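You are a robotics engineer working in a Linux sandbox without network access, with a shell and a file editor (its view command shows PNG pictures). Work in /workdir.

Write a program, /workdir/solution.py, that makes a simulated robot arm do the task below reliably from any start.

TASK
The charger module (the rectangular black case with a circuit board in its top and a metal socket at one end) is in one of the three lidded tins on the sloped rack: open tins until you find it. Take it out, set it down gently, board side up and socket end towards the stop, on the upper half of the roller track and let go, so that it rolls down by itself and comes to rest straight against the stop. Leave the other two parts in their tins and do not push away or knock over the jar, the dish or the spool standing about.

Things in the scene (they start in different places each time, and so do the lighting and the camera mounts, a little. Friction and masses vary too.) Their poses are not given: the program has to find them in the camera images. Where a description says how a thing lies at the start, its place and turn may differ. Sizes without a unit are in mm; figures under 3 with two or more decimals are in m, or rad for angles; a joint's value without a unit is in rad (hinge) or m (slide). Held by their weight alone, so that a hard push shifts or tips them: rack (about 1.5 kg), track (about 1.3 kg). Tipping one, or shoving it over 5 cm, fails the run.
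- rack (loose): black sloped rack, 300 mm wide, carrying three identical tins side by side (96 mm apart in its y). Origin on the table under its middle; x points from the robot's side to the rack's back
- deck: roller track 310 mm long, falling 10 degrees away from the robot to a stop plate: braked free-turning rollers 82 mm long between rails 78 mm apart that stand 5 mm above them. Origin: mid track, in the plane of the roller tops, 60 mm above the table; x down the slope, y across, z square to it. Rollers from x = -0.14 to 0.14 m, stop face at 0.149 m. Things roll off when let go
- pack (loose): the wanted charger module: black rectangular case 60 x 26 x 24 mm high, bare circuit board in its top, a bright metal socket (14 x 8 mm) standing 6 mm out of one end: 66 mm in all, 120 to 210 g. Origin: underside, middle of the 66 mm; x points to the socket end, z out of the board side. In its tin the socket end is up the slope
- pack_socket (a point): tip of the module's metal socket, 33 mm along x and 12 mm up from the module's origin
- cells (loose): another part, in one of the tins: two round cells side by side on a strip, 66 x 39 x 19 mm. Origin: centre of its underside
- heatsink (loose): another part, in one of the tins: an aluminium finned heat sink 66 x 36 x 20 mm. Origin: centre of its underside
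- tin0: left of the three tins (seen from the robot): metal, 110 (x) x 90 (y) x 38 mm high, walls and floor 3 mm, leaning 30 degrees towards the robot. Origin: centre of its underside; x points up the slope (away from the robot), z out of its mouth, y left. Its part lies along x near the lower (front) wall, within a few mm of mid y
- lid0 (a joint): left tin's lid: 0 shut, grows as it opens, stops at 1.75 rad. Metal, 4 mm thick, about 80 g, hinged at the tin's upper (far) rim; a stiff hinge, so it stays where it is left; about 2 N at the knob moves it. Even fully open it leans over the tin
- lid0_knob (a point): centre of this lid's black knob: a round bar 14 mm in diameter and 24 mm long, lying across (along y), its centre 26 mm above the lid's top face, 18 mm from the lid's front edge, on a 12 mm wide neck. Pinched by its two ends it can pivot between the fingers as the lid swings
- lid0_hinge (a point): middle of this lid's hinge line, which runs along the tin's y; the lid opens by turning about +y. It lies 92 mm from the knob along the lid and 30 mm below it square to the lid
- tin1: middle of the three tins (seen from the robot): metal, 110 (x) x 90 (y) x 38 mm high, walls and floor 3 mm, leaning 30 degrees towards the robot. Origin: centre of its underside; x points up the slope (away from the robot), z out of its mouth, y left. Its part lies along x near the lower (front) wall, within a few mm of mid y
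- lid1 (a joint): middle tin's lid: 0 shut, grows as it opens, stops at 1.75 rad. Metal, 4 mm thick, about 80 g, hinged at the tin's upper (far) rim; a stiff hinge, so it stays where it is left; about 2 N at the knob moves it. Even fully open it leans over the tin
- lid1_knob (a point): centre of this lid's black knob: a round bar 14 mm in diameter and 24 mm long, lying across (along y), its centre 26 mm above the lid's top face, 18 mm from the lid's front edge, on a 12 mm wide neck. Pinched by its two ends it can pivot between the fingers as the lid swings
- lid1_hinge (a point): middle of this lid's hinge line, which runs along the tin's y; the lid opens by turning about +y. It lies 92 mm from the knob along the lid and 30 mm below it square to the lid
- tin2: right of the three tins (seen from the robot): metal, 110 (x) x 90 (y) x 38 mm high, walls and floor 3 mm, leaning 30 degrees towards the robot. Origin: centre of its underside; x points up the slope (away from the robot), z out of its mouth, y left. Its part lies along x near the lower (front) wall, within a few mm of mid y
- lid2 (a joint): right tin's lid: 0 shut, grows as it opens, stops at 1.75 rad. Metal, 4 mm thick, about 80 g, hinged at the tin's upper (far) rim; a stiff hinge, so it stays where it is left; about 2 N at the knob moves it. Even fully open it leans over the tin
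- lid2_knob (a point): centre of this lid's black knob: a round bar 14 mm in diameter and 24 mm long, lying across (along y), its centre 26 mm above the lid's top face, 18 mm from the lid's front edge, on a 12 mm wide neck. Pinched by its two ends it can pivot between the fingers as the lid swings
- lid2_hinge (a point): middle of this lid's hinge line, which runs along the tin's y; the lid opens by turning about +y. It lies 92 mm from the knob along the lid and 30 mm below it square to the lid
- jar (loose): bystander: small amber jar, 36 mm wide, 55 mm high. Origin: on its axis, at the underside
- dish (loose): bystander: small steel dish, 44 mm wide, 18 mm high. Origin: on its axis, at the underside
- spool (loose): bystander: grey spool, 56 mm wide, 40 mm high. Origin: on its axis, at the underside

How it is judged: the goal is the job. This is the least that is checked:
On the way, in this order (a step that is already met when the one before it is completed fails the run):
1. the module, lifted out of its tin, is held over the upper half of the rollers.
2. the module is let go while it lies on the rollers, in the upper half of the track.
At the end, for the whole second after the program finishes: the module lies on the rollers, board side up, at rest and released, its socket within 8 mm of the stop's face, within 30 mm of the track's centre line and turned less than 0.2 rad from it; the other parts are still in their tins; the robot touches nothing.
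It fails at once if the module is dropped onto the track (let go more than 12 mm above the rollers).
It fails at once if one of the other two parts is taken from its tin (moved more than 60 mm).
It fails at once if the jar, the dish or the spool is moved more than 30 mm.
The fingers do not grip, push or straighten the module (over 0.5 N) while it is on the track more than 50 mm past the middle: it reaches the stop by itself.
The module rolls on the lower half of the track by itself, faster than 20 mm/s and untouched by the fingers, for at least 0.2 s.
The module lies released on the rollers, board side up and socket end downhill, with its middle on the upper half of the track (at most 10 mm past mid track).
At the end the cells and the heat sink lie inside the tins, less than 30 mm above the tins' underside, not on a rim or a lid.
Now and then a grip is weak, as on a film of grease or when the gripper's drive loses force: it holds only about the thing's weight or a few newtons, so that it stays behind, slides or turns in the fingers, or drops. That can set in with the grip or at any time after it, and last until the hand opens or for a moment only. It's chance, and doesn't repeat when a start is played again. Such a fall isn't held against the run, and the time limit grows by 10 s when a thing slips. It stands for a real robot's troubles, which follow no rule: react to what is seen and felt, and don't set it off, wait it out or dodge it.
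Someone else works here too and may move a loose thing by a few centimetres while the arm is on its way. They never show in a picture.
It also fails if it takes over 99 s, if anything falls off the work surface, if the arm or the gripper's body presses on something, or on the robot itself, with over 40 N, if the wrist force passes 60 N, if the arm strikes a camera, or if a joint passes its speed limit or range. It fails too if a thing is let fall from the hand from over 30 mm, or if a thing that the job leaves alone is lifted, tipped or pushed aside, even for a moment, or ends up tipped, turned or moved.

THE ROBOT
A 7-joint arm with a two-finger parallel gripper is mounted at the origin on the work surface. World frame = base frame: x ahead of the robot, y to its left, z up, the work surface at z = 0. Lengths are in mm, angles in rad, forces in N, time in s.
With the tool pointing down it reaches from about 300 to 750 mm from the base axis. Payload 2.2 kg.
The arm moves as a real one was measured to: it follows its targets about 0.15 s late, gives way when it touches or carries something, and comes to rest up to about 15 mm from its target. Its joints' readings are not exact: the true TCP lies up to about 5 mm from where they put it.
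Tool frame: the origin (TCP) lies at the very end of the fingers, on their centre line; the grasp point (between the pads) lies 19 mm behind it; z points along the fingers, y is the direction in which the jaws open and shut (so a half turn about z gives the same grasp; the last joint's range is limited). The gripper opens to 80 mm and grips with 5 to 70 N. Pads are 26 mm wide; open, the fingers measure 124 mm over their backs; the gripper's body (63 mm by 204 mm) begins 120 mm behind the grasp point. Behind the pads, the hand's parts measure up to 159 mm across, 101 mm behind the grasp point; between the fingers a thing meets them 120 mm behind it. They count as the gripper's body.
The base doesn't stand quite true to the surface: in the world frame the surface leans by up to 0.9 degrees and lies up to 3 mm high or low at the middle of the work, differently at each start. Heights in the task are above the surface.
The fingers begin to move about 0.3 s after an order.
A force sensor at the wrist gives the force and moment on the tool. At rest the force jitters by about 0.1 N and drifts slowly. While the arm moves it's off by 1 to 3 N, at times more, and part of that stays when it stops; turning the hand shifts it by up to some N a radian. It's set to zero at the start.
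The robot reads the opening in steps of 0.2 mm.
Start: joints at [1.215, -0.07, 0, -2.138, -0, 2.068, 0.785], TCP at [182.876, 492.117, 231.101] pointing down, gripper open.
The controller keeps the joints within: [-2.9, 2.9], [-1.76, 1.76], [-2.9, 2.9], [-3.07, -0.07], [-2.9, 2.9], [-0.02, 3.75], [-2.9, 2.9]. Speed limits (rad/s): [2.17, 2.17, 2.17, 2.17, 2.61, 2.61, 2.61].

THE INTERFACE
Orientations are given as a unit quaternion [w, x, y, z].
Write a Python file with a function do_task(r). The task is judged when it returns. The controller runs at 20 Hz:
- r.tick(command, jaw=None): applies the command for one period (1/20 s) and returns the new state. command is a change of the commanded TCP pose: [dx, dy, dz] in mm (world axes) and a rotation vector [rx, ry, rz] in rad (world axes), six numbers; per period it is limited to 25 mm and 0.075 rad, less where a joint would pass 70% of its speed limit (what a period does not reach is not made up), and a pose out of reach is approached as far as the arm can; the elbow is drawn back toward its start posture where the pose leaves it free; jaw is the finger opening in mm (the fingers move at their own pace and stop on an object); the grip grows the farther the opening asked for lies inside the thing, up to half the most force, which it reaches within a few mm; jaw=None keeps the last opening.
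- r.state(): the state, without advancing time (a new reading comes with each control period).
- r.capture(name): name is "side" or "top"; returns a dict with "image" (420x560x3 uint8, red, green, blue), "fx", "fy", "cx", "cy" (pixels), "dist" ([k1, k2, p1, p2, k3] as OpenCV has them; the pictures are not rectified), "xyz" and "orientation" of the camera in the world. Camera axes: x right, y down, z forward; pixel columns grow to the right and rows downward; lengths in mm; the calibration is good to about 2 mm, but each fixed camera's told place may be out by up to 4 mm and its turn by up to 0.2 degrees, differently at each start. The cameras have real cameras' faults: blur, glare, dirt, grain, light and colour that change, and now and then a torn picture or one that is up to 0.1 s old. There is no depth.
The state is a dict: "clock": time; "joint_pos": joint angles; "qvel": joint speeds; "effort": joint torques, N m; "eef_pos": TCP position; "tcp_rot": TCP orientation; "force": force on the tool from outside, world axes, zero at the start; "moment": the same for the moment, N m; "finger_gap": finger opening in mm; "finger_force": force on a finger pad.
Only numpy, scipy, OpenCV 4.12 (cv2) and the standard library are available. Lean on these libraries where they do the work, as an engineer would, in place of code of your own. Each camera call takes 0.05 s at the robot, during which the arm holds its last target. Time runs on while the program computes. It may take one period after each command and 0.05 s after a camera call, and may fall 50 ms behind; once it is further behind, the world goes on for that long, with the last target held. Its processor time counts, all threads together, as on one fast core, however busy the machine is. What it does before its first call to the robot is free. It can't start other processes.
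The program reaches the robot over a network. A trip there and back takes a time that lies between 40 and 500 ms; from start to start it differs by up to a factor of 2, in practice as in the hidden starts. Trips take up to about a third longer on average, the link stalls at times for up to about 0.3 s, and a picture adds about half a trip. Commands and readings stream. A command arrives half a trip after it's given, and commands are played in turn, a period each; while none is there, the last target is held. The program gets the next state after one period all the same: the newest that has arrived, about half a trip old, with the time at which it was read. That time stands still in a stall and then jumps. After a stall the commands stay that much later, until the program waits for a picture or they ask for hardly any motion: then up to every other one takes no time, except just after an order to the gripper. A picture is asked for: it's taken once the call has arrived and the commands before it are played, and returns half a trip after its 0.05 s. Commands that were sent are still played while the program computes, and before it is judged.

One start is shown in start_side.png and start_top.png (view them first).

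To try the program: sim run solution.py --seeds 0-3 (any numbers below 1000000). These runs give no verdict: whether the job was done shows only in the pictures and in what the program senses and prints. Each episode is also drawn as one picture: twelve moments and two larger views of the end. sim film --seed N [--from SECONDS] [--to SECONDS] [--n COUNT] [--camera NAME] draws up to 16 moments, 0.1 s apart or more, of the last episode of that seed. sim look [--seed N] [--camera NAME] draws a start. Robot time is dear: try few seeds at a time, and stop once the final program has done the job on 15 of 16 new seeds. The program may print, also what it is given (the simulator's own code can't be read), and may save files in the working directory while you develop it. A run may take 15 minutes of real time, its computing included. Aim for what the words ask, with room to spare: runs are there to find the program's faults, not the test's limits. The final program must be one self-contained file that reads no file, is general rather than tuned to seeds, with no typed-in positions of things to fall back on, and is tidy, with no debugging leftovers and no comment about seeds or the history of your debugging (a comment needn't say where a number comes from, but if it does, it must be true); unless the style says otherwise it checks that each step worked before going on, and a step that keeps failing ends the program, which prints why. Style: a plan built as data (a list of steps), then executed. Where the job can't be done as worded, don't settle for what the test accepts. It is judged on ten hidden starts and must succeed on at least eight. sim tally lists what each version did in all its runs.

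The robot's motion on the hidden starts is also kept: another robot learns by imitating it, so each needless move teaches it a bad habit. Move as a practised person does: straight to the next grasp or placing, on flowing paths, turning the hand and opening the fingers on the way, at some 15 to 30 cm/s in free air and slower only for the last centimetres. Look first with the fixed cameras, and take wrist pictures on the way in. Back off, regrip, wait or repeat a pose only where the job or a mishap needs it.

View /workdir/start_side.png

View /workdir/start_top.png

```bash
cd /workdir; ls -la; sim --help; sim run --help; sim look --help; sim film --help; nproc; python3 -V; python3 -c "import matplotlib"
```

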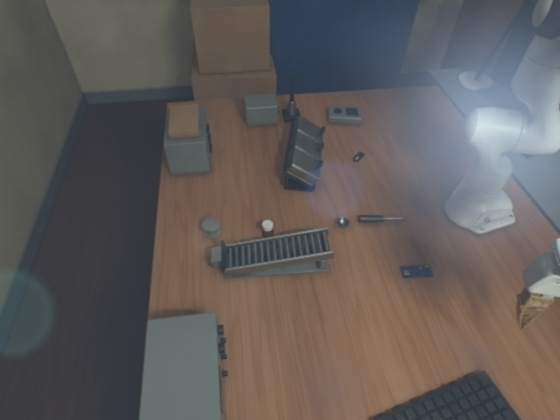

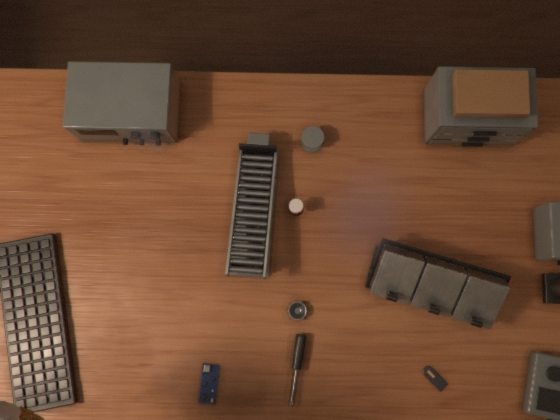

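```text
total 492
drwxr-xr-x  3 agent agent   4096 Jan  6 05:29 .
drwxr-xr-x 23 root  root    4096 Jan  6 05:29 ..
drwxr-xr-x  2 agent agent   4096 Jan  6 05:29 pics
-rw-r--r--  1 agent agent 207897 Jan  1  1970 start_side.png
-rw-r--r--  1 agent agent 279589 Jan  1  1970 start_top.png
usage: sim [-h] {run,look,film,tally} ...

positional arguments:
  {run,look,film,tally}

options:
  -h, --help            show this help message and exit
usage: sim run [-h] [--seeds SEEDS] [--film] program

positional arguments:
  program

options:
  -h, --help     show this help message and exit
  --seeds SEEDS
  --film
usage: sim look [-h] [--seed SEED] [--camera CAMERA]

options:
  -h, --help       show this help message and exit
  --seed SEED
  --camera CAMERA
usage: sim film [-h] [--seed SEED] [--from START] [--to STOP] [--n N]
                [--camera CAMERA]

options:
  -h, --help       show this help message and exit
  --seed SEED
  --from START
  --to STOP
  --n N
  --camera CAMERA
4
Python 3.13.15
Traceback (most recent call last):
  File "<string>", line 1, in <module>
    import matplotlib
ModuleNotFoundError: No module named 'matplotlib'
```

```bash
cd /workdir; mkdir -p data; cat > grab.py <<'E'
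import numpy as np, pickle, time, os
def do_task(r):
    s=r.state(); print(s)
    out={'state':s}
    for n in ('top','side'):
        out[n]=[]
        for i in range(3):
            c=r.capture(n); out[n].append(c); print(n, r.state()['clock'])
        print({k:v for k,v in c.items() if k!='image'})
    k=len(os.listdir('data'))
    pickle.dump(out,open(f'data/g{k}.pkl','wb'))
E
sim run grab.py --seeds 0-0; ls pics data; sim look --seed 1; sim look --seed 1 --camera top; ls pics; sim tally
```

```text
seed 0: ran (2.26 s)
  peaks (forces smoothed over 0.04 s; joint_speed as a share of its limit): {'wrist_N': 0.02, 'joint_speed': 0.0}
  printed:
    {'clock': 0.0, 'joint_pos': array([ 1.21497710e+00, -7.10944980e-02,  4.41200583e-05, -2.14126961e+00,
           -2.79404506e-07,  2.06788112e+00,  7.85043380e-01]), 'qvel': array([-0.00253537, -0.00116123, -0.00189079, -0.00035024,  0.0013437 ,
            0.00391695,  0.00024111]), 'effort': array([ -0.13951143, -28.15844805,  -0.14511685,  23.2179864 ,
             0.55462188,   2.54371392,   0.06145022]), 'eef_pos': array([182.4285508 , 490.94309567, 230.09613475]), 'tcp_rot': array([ 6.56142065e-04,  8.21083402e-01,  5.70807088e-01, -9.40787082e-04]), 'force': array([0., 0., 0.]), 'moment': array([-0.00439479, -0.00284271, -0.00661046]), 'finger_force': 0.0, 'finger_gap': 80.541}
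    top 0.125
    top 0.2833
    top 0.45
    {'fx': 529.4333333333334, 'fy': 529.4333333333334, 'cx': 294.20000000000005, 'cy': 221.98333333333332, 'dist': array([-0.0024,  0.    ,  0.    ,  0.    ,  0.    ]), 'xyz': array([ 459.02201555,  -25.0730455 , 1271.4861888 ]), 'orientation': array([ 0.04983033, -0.70325208,  0.70772526, -0.04558953])}
    side 0.6083
    side 0.7667
    side 0.925
    {'fx': 381.5233333333333, 'fy': 381.5233333333333, 'cx': 279.5, 'cy': 209.5, 'dist': array([-0.05,  0.06,  0.  ,  0.  ,  0.  ]), 'xyz': array([747.5950196 , 743.14265792, 932.65930914]), 'orientation': array([-0.03392924,  0.06576395,  0.92956996, -0.36114206])}
1 run
data:
g0.pkl

pics:
picture: /workdir/pics/look_1.png
picture: /workdir/pics/look_2.png
look_1.png
look_2.png
version 1, grab.py: 1 runs, on seeds 0; peak wrist force 0 N, highest fall 0 mm, largest shift of a thing to be left alone 0 mm
The program as it stands hasn't run.
```

```bash
cd /workdir; sim run grab.py --seeds 1-9 | grep -E "seed|xyz"; ls data; python3 -c "
import cv2
for n in ('pics/look_1.png','pics/look_2.png'): print(cv2.imread(n).shape)
import pickle,numpy as np
for cam in ('top','side'):
  ims=[pickle.load(open(f'data/g{k}.pkl','rb'))[cam][0]['image'][...,::-1] for k in range(9)]
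  cv2.imwrite(f'm_{cam}.png',np.vstack([np.hstack(ims[i*3:i*3+3]) for i in range(3)]))
"
```

View /workdir/m_top.png

View /workdir/m_side.png

```text
seed 1: ran (2.28 s)
    {'fx': 529.4333333333334, 'fy': 529.4333333333334, 'cx': 294.20000000000005, 'cy': 221.98333333333332, 'dist': array([-0.0024,  0.    ,  0.    ,  0.    ,  0.    ]), 'xyz': array([ 459.72024753,   -3.57663143, 1293.39982916]), 'orientation': array([ 0.04642862, -0.6984276 ,  0.7126655 , -0.04638059])}
    {'fx': 381.5233333333333, 'fy': 381.5233333333333, 'cx': 279.5, 'cy': 209.5, 'dist': array([-0.05,  0.06,  0.  ,  0.  ,  0.  ]), 'xyz': array([758.50186696, 766.21052918, 935.40004964]), 'orientation': array([-0.03185613,  0.08556831,  0.92724973, -0.36314073])}
seed 2: ran (2.21 s)
    {'fx': 529.4333333333334, 'fy': 529.4333333333334, 'cx': 294.20000000000005, 'cy': 221.98333333333332, 'dist': array([-0.0024,  0.    ,  0.    ,  0.    ,  0.    ]), 'xyz': array([ 4.49920802e+02, -1.96211683e-01,  1.29371648e+03]), 'orientation': array([-0.04462706,  0.71090972, -0.69969252,  0.05519226])}
    {'fx': 381.5233333333333, 'fy': 381.5233333333333, 'cx': 279.5, 'cy': 209.5, 'dist': array([-0.05,  0.06,  0.  ,  0.  ,  0.  ]), 'xyz': array([740.04852187, 758.11675268, 967.06400945]), 'orientation': array([-0.02442573,  0.06132324,  0.93207367, -0.35620431])}
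seed 3: ran (2.19 s)
    {'fx': 529.4333333333334, 'fy': 529.4333333333334, 'cx': 294.20000000000005, 'cy': 221.98333333333332, 'dist': array([-0.0024,  0.    ,  0.    ,  0.    ,  0.    ]), 'xyz': array([ 447.33913314,   -9.23631289, 1291.2580526 ]), 'orientation': array([-0.04908456,  0.71363537, -0.69767798,  0.03950573])}
    {'fx': 381.5233333333333, 'fy': 381.5233333333333, 'cx': 279.5, 'cy': 209.5, 'dist': array([-0.05,  0.06,  0.  ,  0.  ,  0.  ]), 'xyz': array([713.17443085, 768.84787986, 926.09176525]), 'orientation': array([-0.02351875,  0.0685874 ,  0.92420901, -0.37494045])}
seed 4: ran (2.62 s)
    {'fx': 529.4333333333334, 'fy': 529.4333333333334, 'cx': 294.20000000000005, 'cy': 221.98333333333332, 'dist': array([-0.0024,  0.    ,  0.    ,  0.    ,  0.    ]), 'xyz': array([ 455.75089731,  -14.01615841, 1300.23979124]), 'orientation': array([-0.05254615,  0.70979531, -0.7010359 ,  0.04447683])}
    {'fx': 381.5233333333333, 'fy': 381.5233333333333, 'cx': 279.5, 'cy': 209.5, 'dist': array([-0.05,  0.06,  0.  ,  0.  ,  0.  ]), 'xyz': array([770.99171981, 741.50799852, 952.04568747]), 'orientation': array([-0.04373056,  0.09426607,  0.92671653, -0.36110666])}
seed 5: ran (2.17 s)
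    {'fx': 529.4333333333334, 'fy': 529.4333333333334, 'cx': 294.20000000000005, 'cy': 221.98333333333332, 'dist': array([-0.0024,  0.    ,  0.    ,  0.    ,  0.    ]), 'xyz': array([ 452.93116326,   -8.6741184 , 1282.12888529]), 'orientation': array([ 0.04453061, -0.70044805,  0.71072447, -0.04754247])}
    {'fx': 381.5233333333333, 'fy': 381.5233333333333, 'cx': 279.5, 'cy': 209.5, 'dist': array([-0.05,  0.06,  0.  ,  0.  ,  0.  ]), 'xyz': array([731.25624904, 750.12450736, 951.17569436]), 'orientation': array([-0.02381274,  0.08235391,  0.92795864, -0.36268932])}
seed 6: ran (2.58 s)
    {'fx': 529.4333333333334, 'fy': 529.4333333333334, 'cx': 294.20000000000005, 'cy': 221.98333333333332, 'dist': array([-0.0024,  0.    ,  0.    ,  0.    ,  0.    ]), 'xyz': array([ 494.37227631,  -21.99572098, 1287.55735573]), 'orientation': array([-0.03871766,  0.71024887, -0.70186572,  0.03784179])}
    {'fx': 381.5233333333333, 'fy': 381.5233333333333, 'cx': 279.5, 'cy': 209.5, 'dist': array([-0.05,  0.06,  0.  ,  0.  ,  0.  ]), 'xyz': array([758.3466426 , 747.14317659, 938.28781311]), 'orientation': array([-0.04380991,  0.07204853,  0.92547236, -0.369311  ])}
seed 7: ran (2.33 s)
    {'fx': 529.4333333333334, 'fy': 529.4333333333334, 'cx': 294.20000000000005, 'cy': 221.98333333333332, 'dist': array([-0.0024,  0.    ,  0.    ,  0.    ,  0.    ]), 'xyz': array([ 431.99949945,  -28.54096819, 1275.02514439]), 'orientation': array([-0.06326295,  0.7144379 , -0.69538829,  0.04484879])}
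    {'fx': 381.5233333333333, 'fy': 381.5233333333333, 'cx': 279.5, 'cy': 209.5, 'dist': array([-0.05,  0.06,  0.  ,  0.  ,  0.  ]), 'xyz': array([722.74057273, 733.97325521, 954.23456088]), 'orientation': array([-0.02132099,  0.09208676,  0.93363257, -0.34553678])}
seed 8: ran (2.47 s)
    {'fx': 529.4333333333334, 'fy': 529.4333333333334, 'cx': 294.20000000000005, 'cy': 221.98333333333332, 'dist': array([-0.0024,  0.    ,  0.    ,  0.    ,  0.    ]), 'xyz': array([ 481.33198937,    7.03612042, 1286.16294405]), 'orientation': array([-0.03066727,  0.71477668, -0.69694056,  0.04927129])}
    {'fx': 381.5233333333333, 'fy': 381.5233333333333, 'cx': 279.5, 'cy': 209.5, 'dist': array([-0.05,  0.06,  0.  ,  0.  ,  0.  ]), 'xyz': array([767.5233584 , 754.86167081, 958.93373221]), 'orientation': array([-0.03633933,  0.08510685,  0.92798043, -0.36095513])}
seed 9: ran (2.51 s)
    {'fx': 529.4333333333334, 'fy': 529.4333333333334, 'cx': 294.20000000000005, 'cy': 221.98333333333332, 'dist': array([-0.0024,  0.    ,  0.    ,  0.    ,  0.    ]), 'xyz': array([4.64788901e+02, 1.14233338e+00, 1.29602084e+03]), 'orientation': array([ 0.04420784, -0.69640067,  0.71454845, -0.04992279])}
    {'fx': 381.5233333333333, 'fy': 381.5233333333333, 'cx': 279.5, 'cy': 209.5, 'dist': array([-0.05,  0.06,  0.  ,  0.  ,  0.  ]), 'xyz': array([770.35714862, 771.8488532 , 940.60788438]), 'orientation': array([-0.03991825,  0.06137518,  0.92879593, -0.36328741])}
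g0.pkl
g1.pkl
g2.pkl
g3.pkl
g4.pkl
g5.pkl
g6.pkl
g7.pkl
g8.pkl
g9.pkl
(420, 560, 3)
(420, 560, 3)
```

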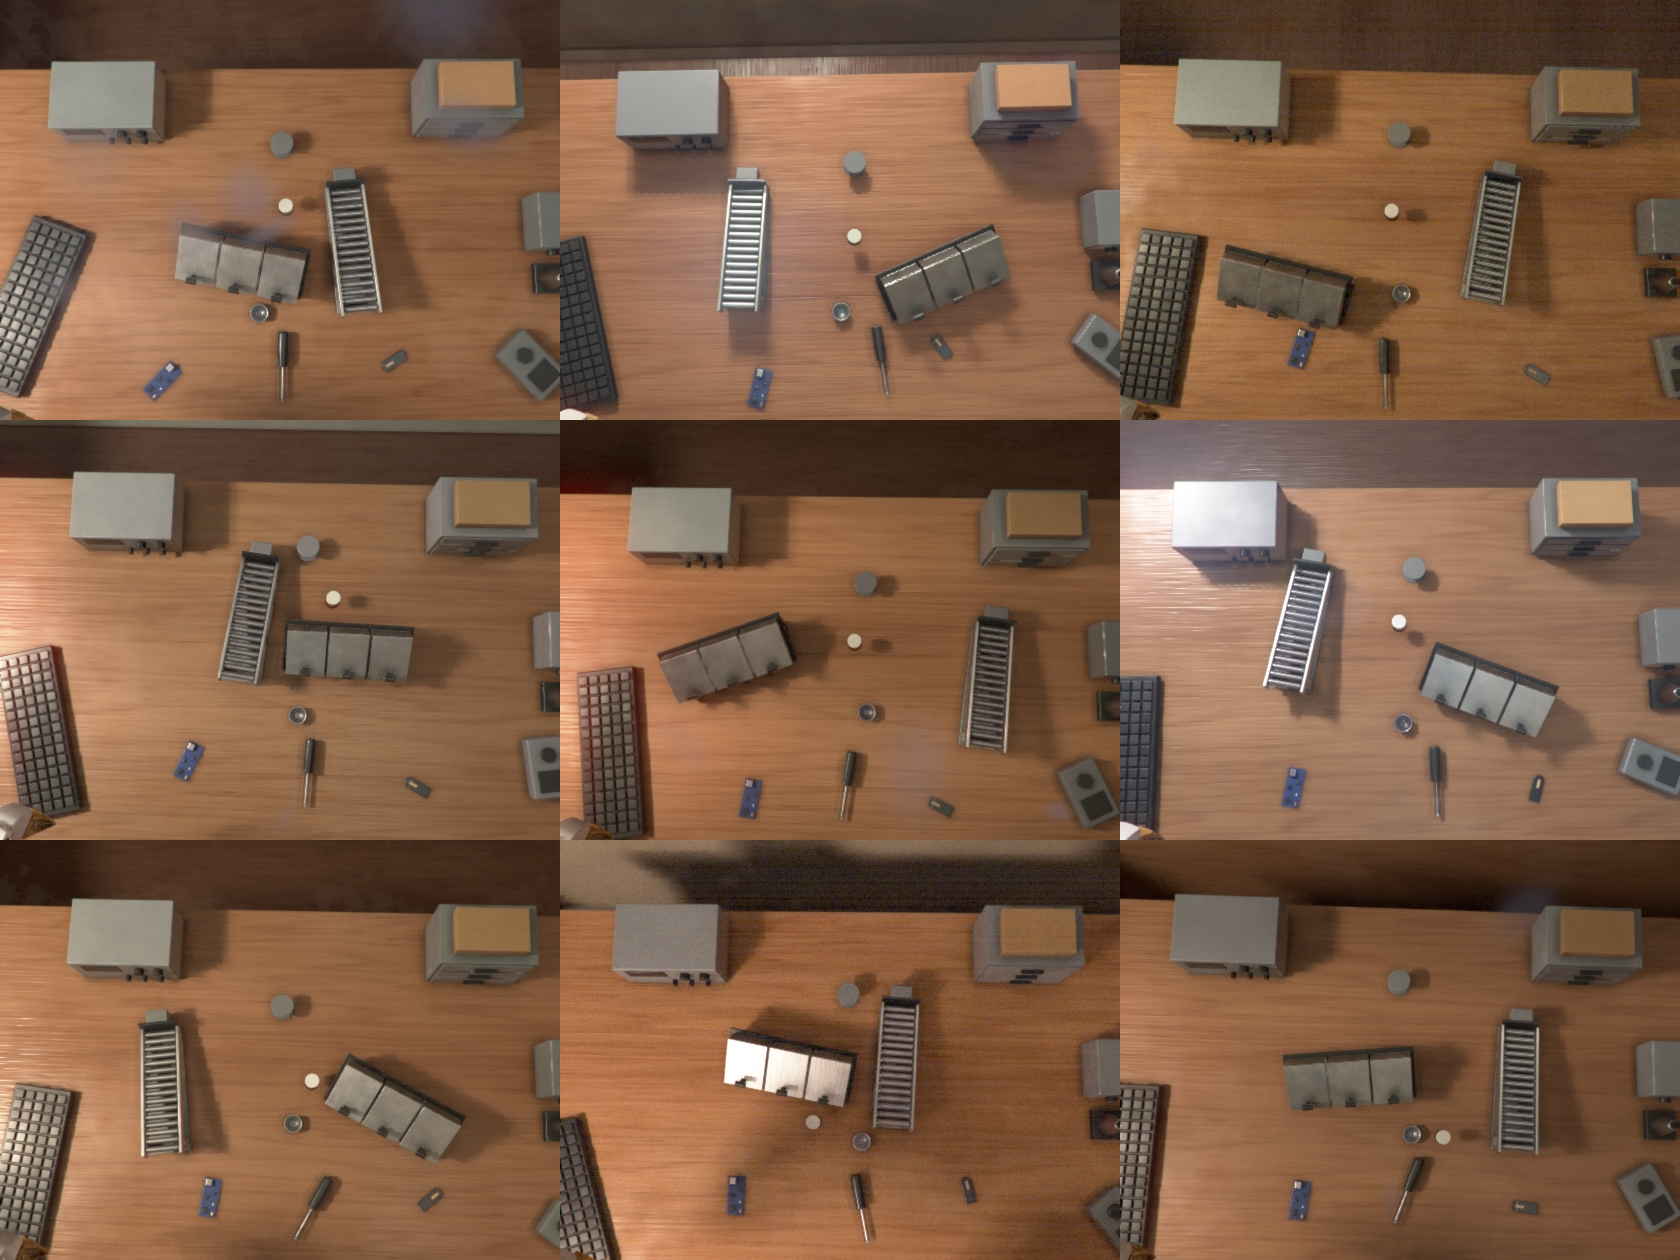

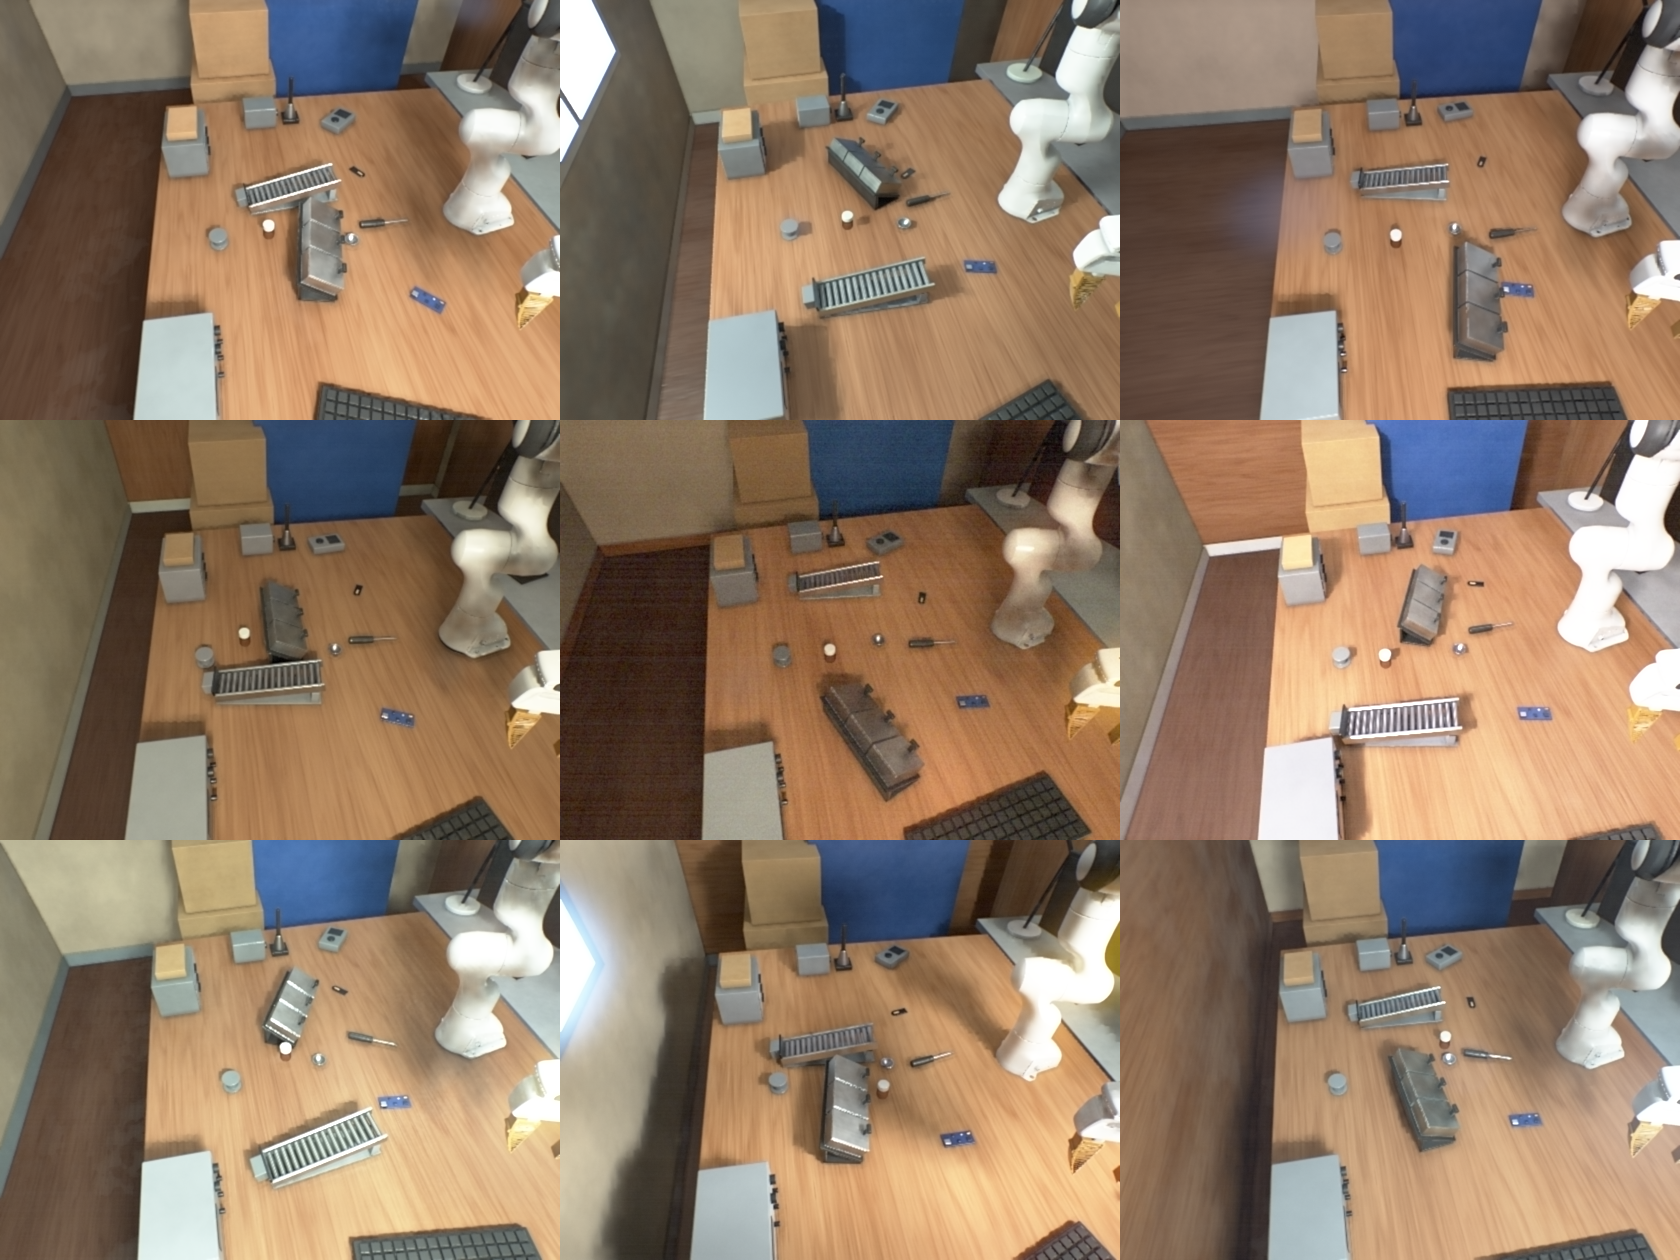

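```bash
cd /workdir; cat > u.py <<'E'
import cv2,pickle,numpy as np
from scipy.spatial.transform import Rotation as Rot
def load(k): return pickle.load(open(f'data/g{k}.pkl','rb'))
def avg(d,cam):
    c=dict(d[cam][0]); c['image']=np.median([x['image'] for x in d[cam]],0).astype(np.uint8); return c
def crop(im,cx,cy,w,h,s):
    M=np.array([[s,0,-(cx-w/2)*s],[0,s,-(cy-h/2)*s]],float)
    return cv2.warpAffine(im[...,::-1],M,(int(w*s),int(h*s)),flags=cv2.INTER_CUBIC)
E
python3 -c "
from u import *
a=[]
for k,t,s in ((0,(240,262),(320,250)),(1,(382,275),(302,172)),(5,(368,270),(303,185))):
  d=load(k); a.append(np.hstack([crop(avg(d,'top')['image'],*t,160,110,5),crop(avg(d,'side')['image'],*s,160,110,5)]))
cv2.imwrite('z.png',np.vstack(a))
a=[]
for k,t,s in ((0,(353,242),(288,188)),(1,(185,240),(308,288)),(6,(163,245),(320,305))):
  d=load(k); a.append(np.hstack([crop(np.ascontiguousarray(np.rot90(avg(d,'top')['image'])),t[1],559-t[0],170,90,5),crop(avg(d,'side')['image'],*s,160,90,5)]))
cv2.imwrite('z2.png',np.vstack(a))
"
```

View /workdir/z.png

View /workdir/z2.png

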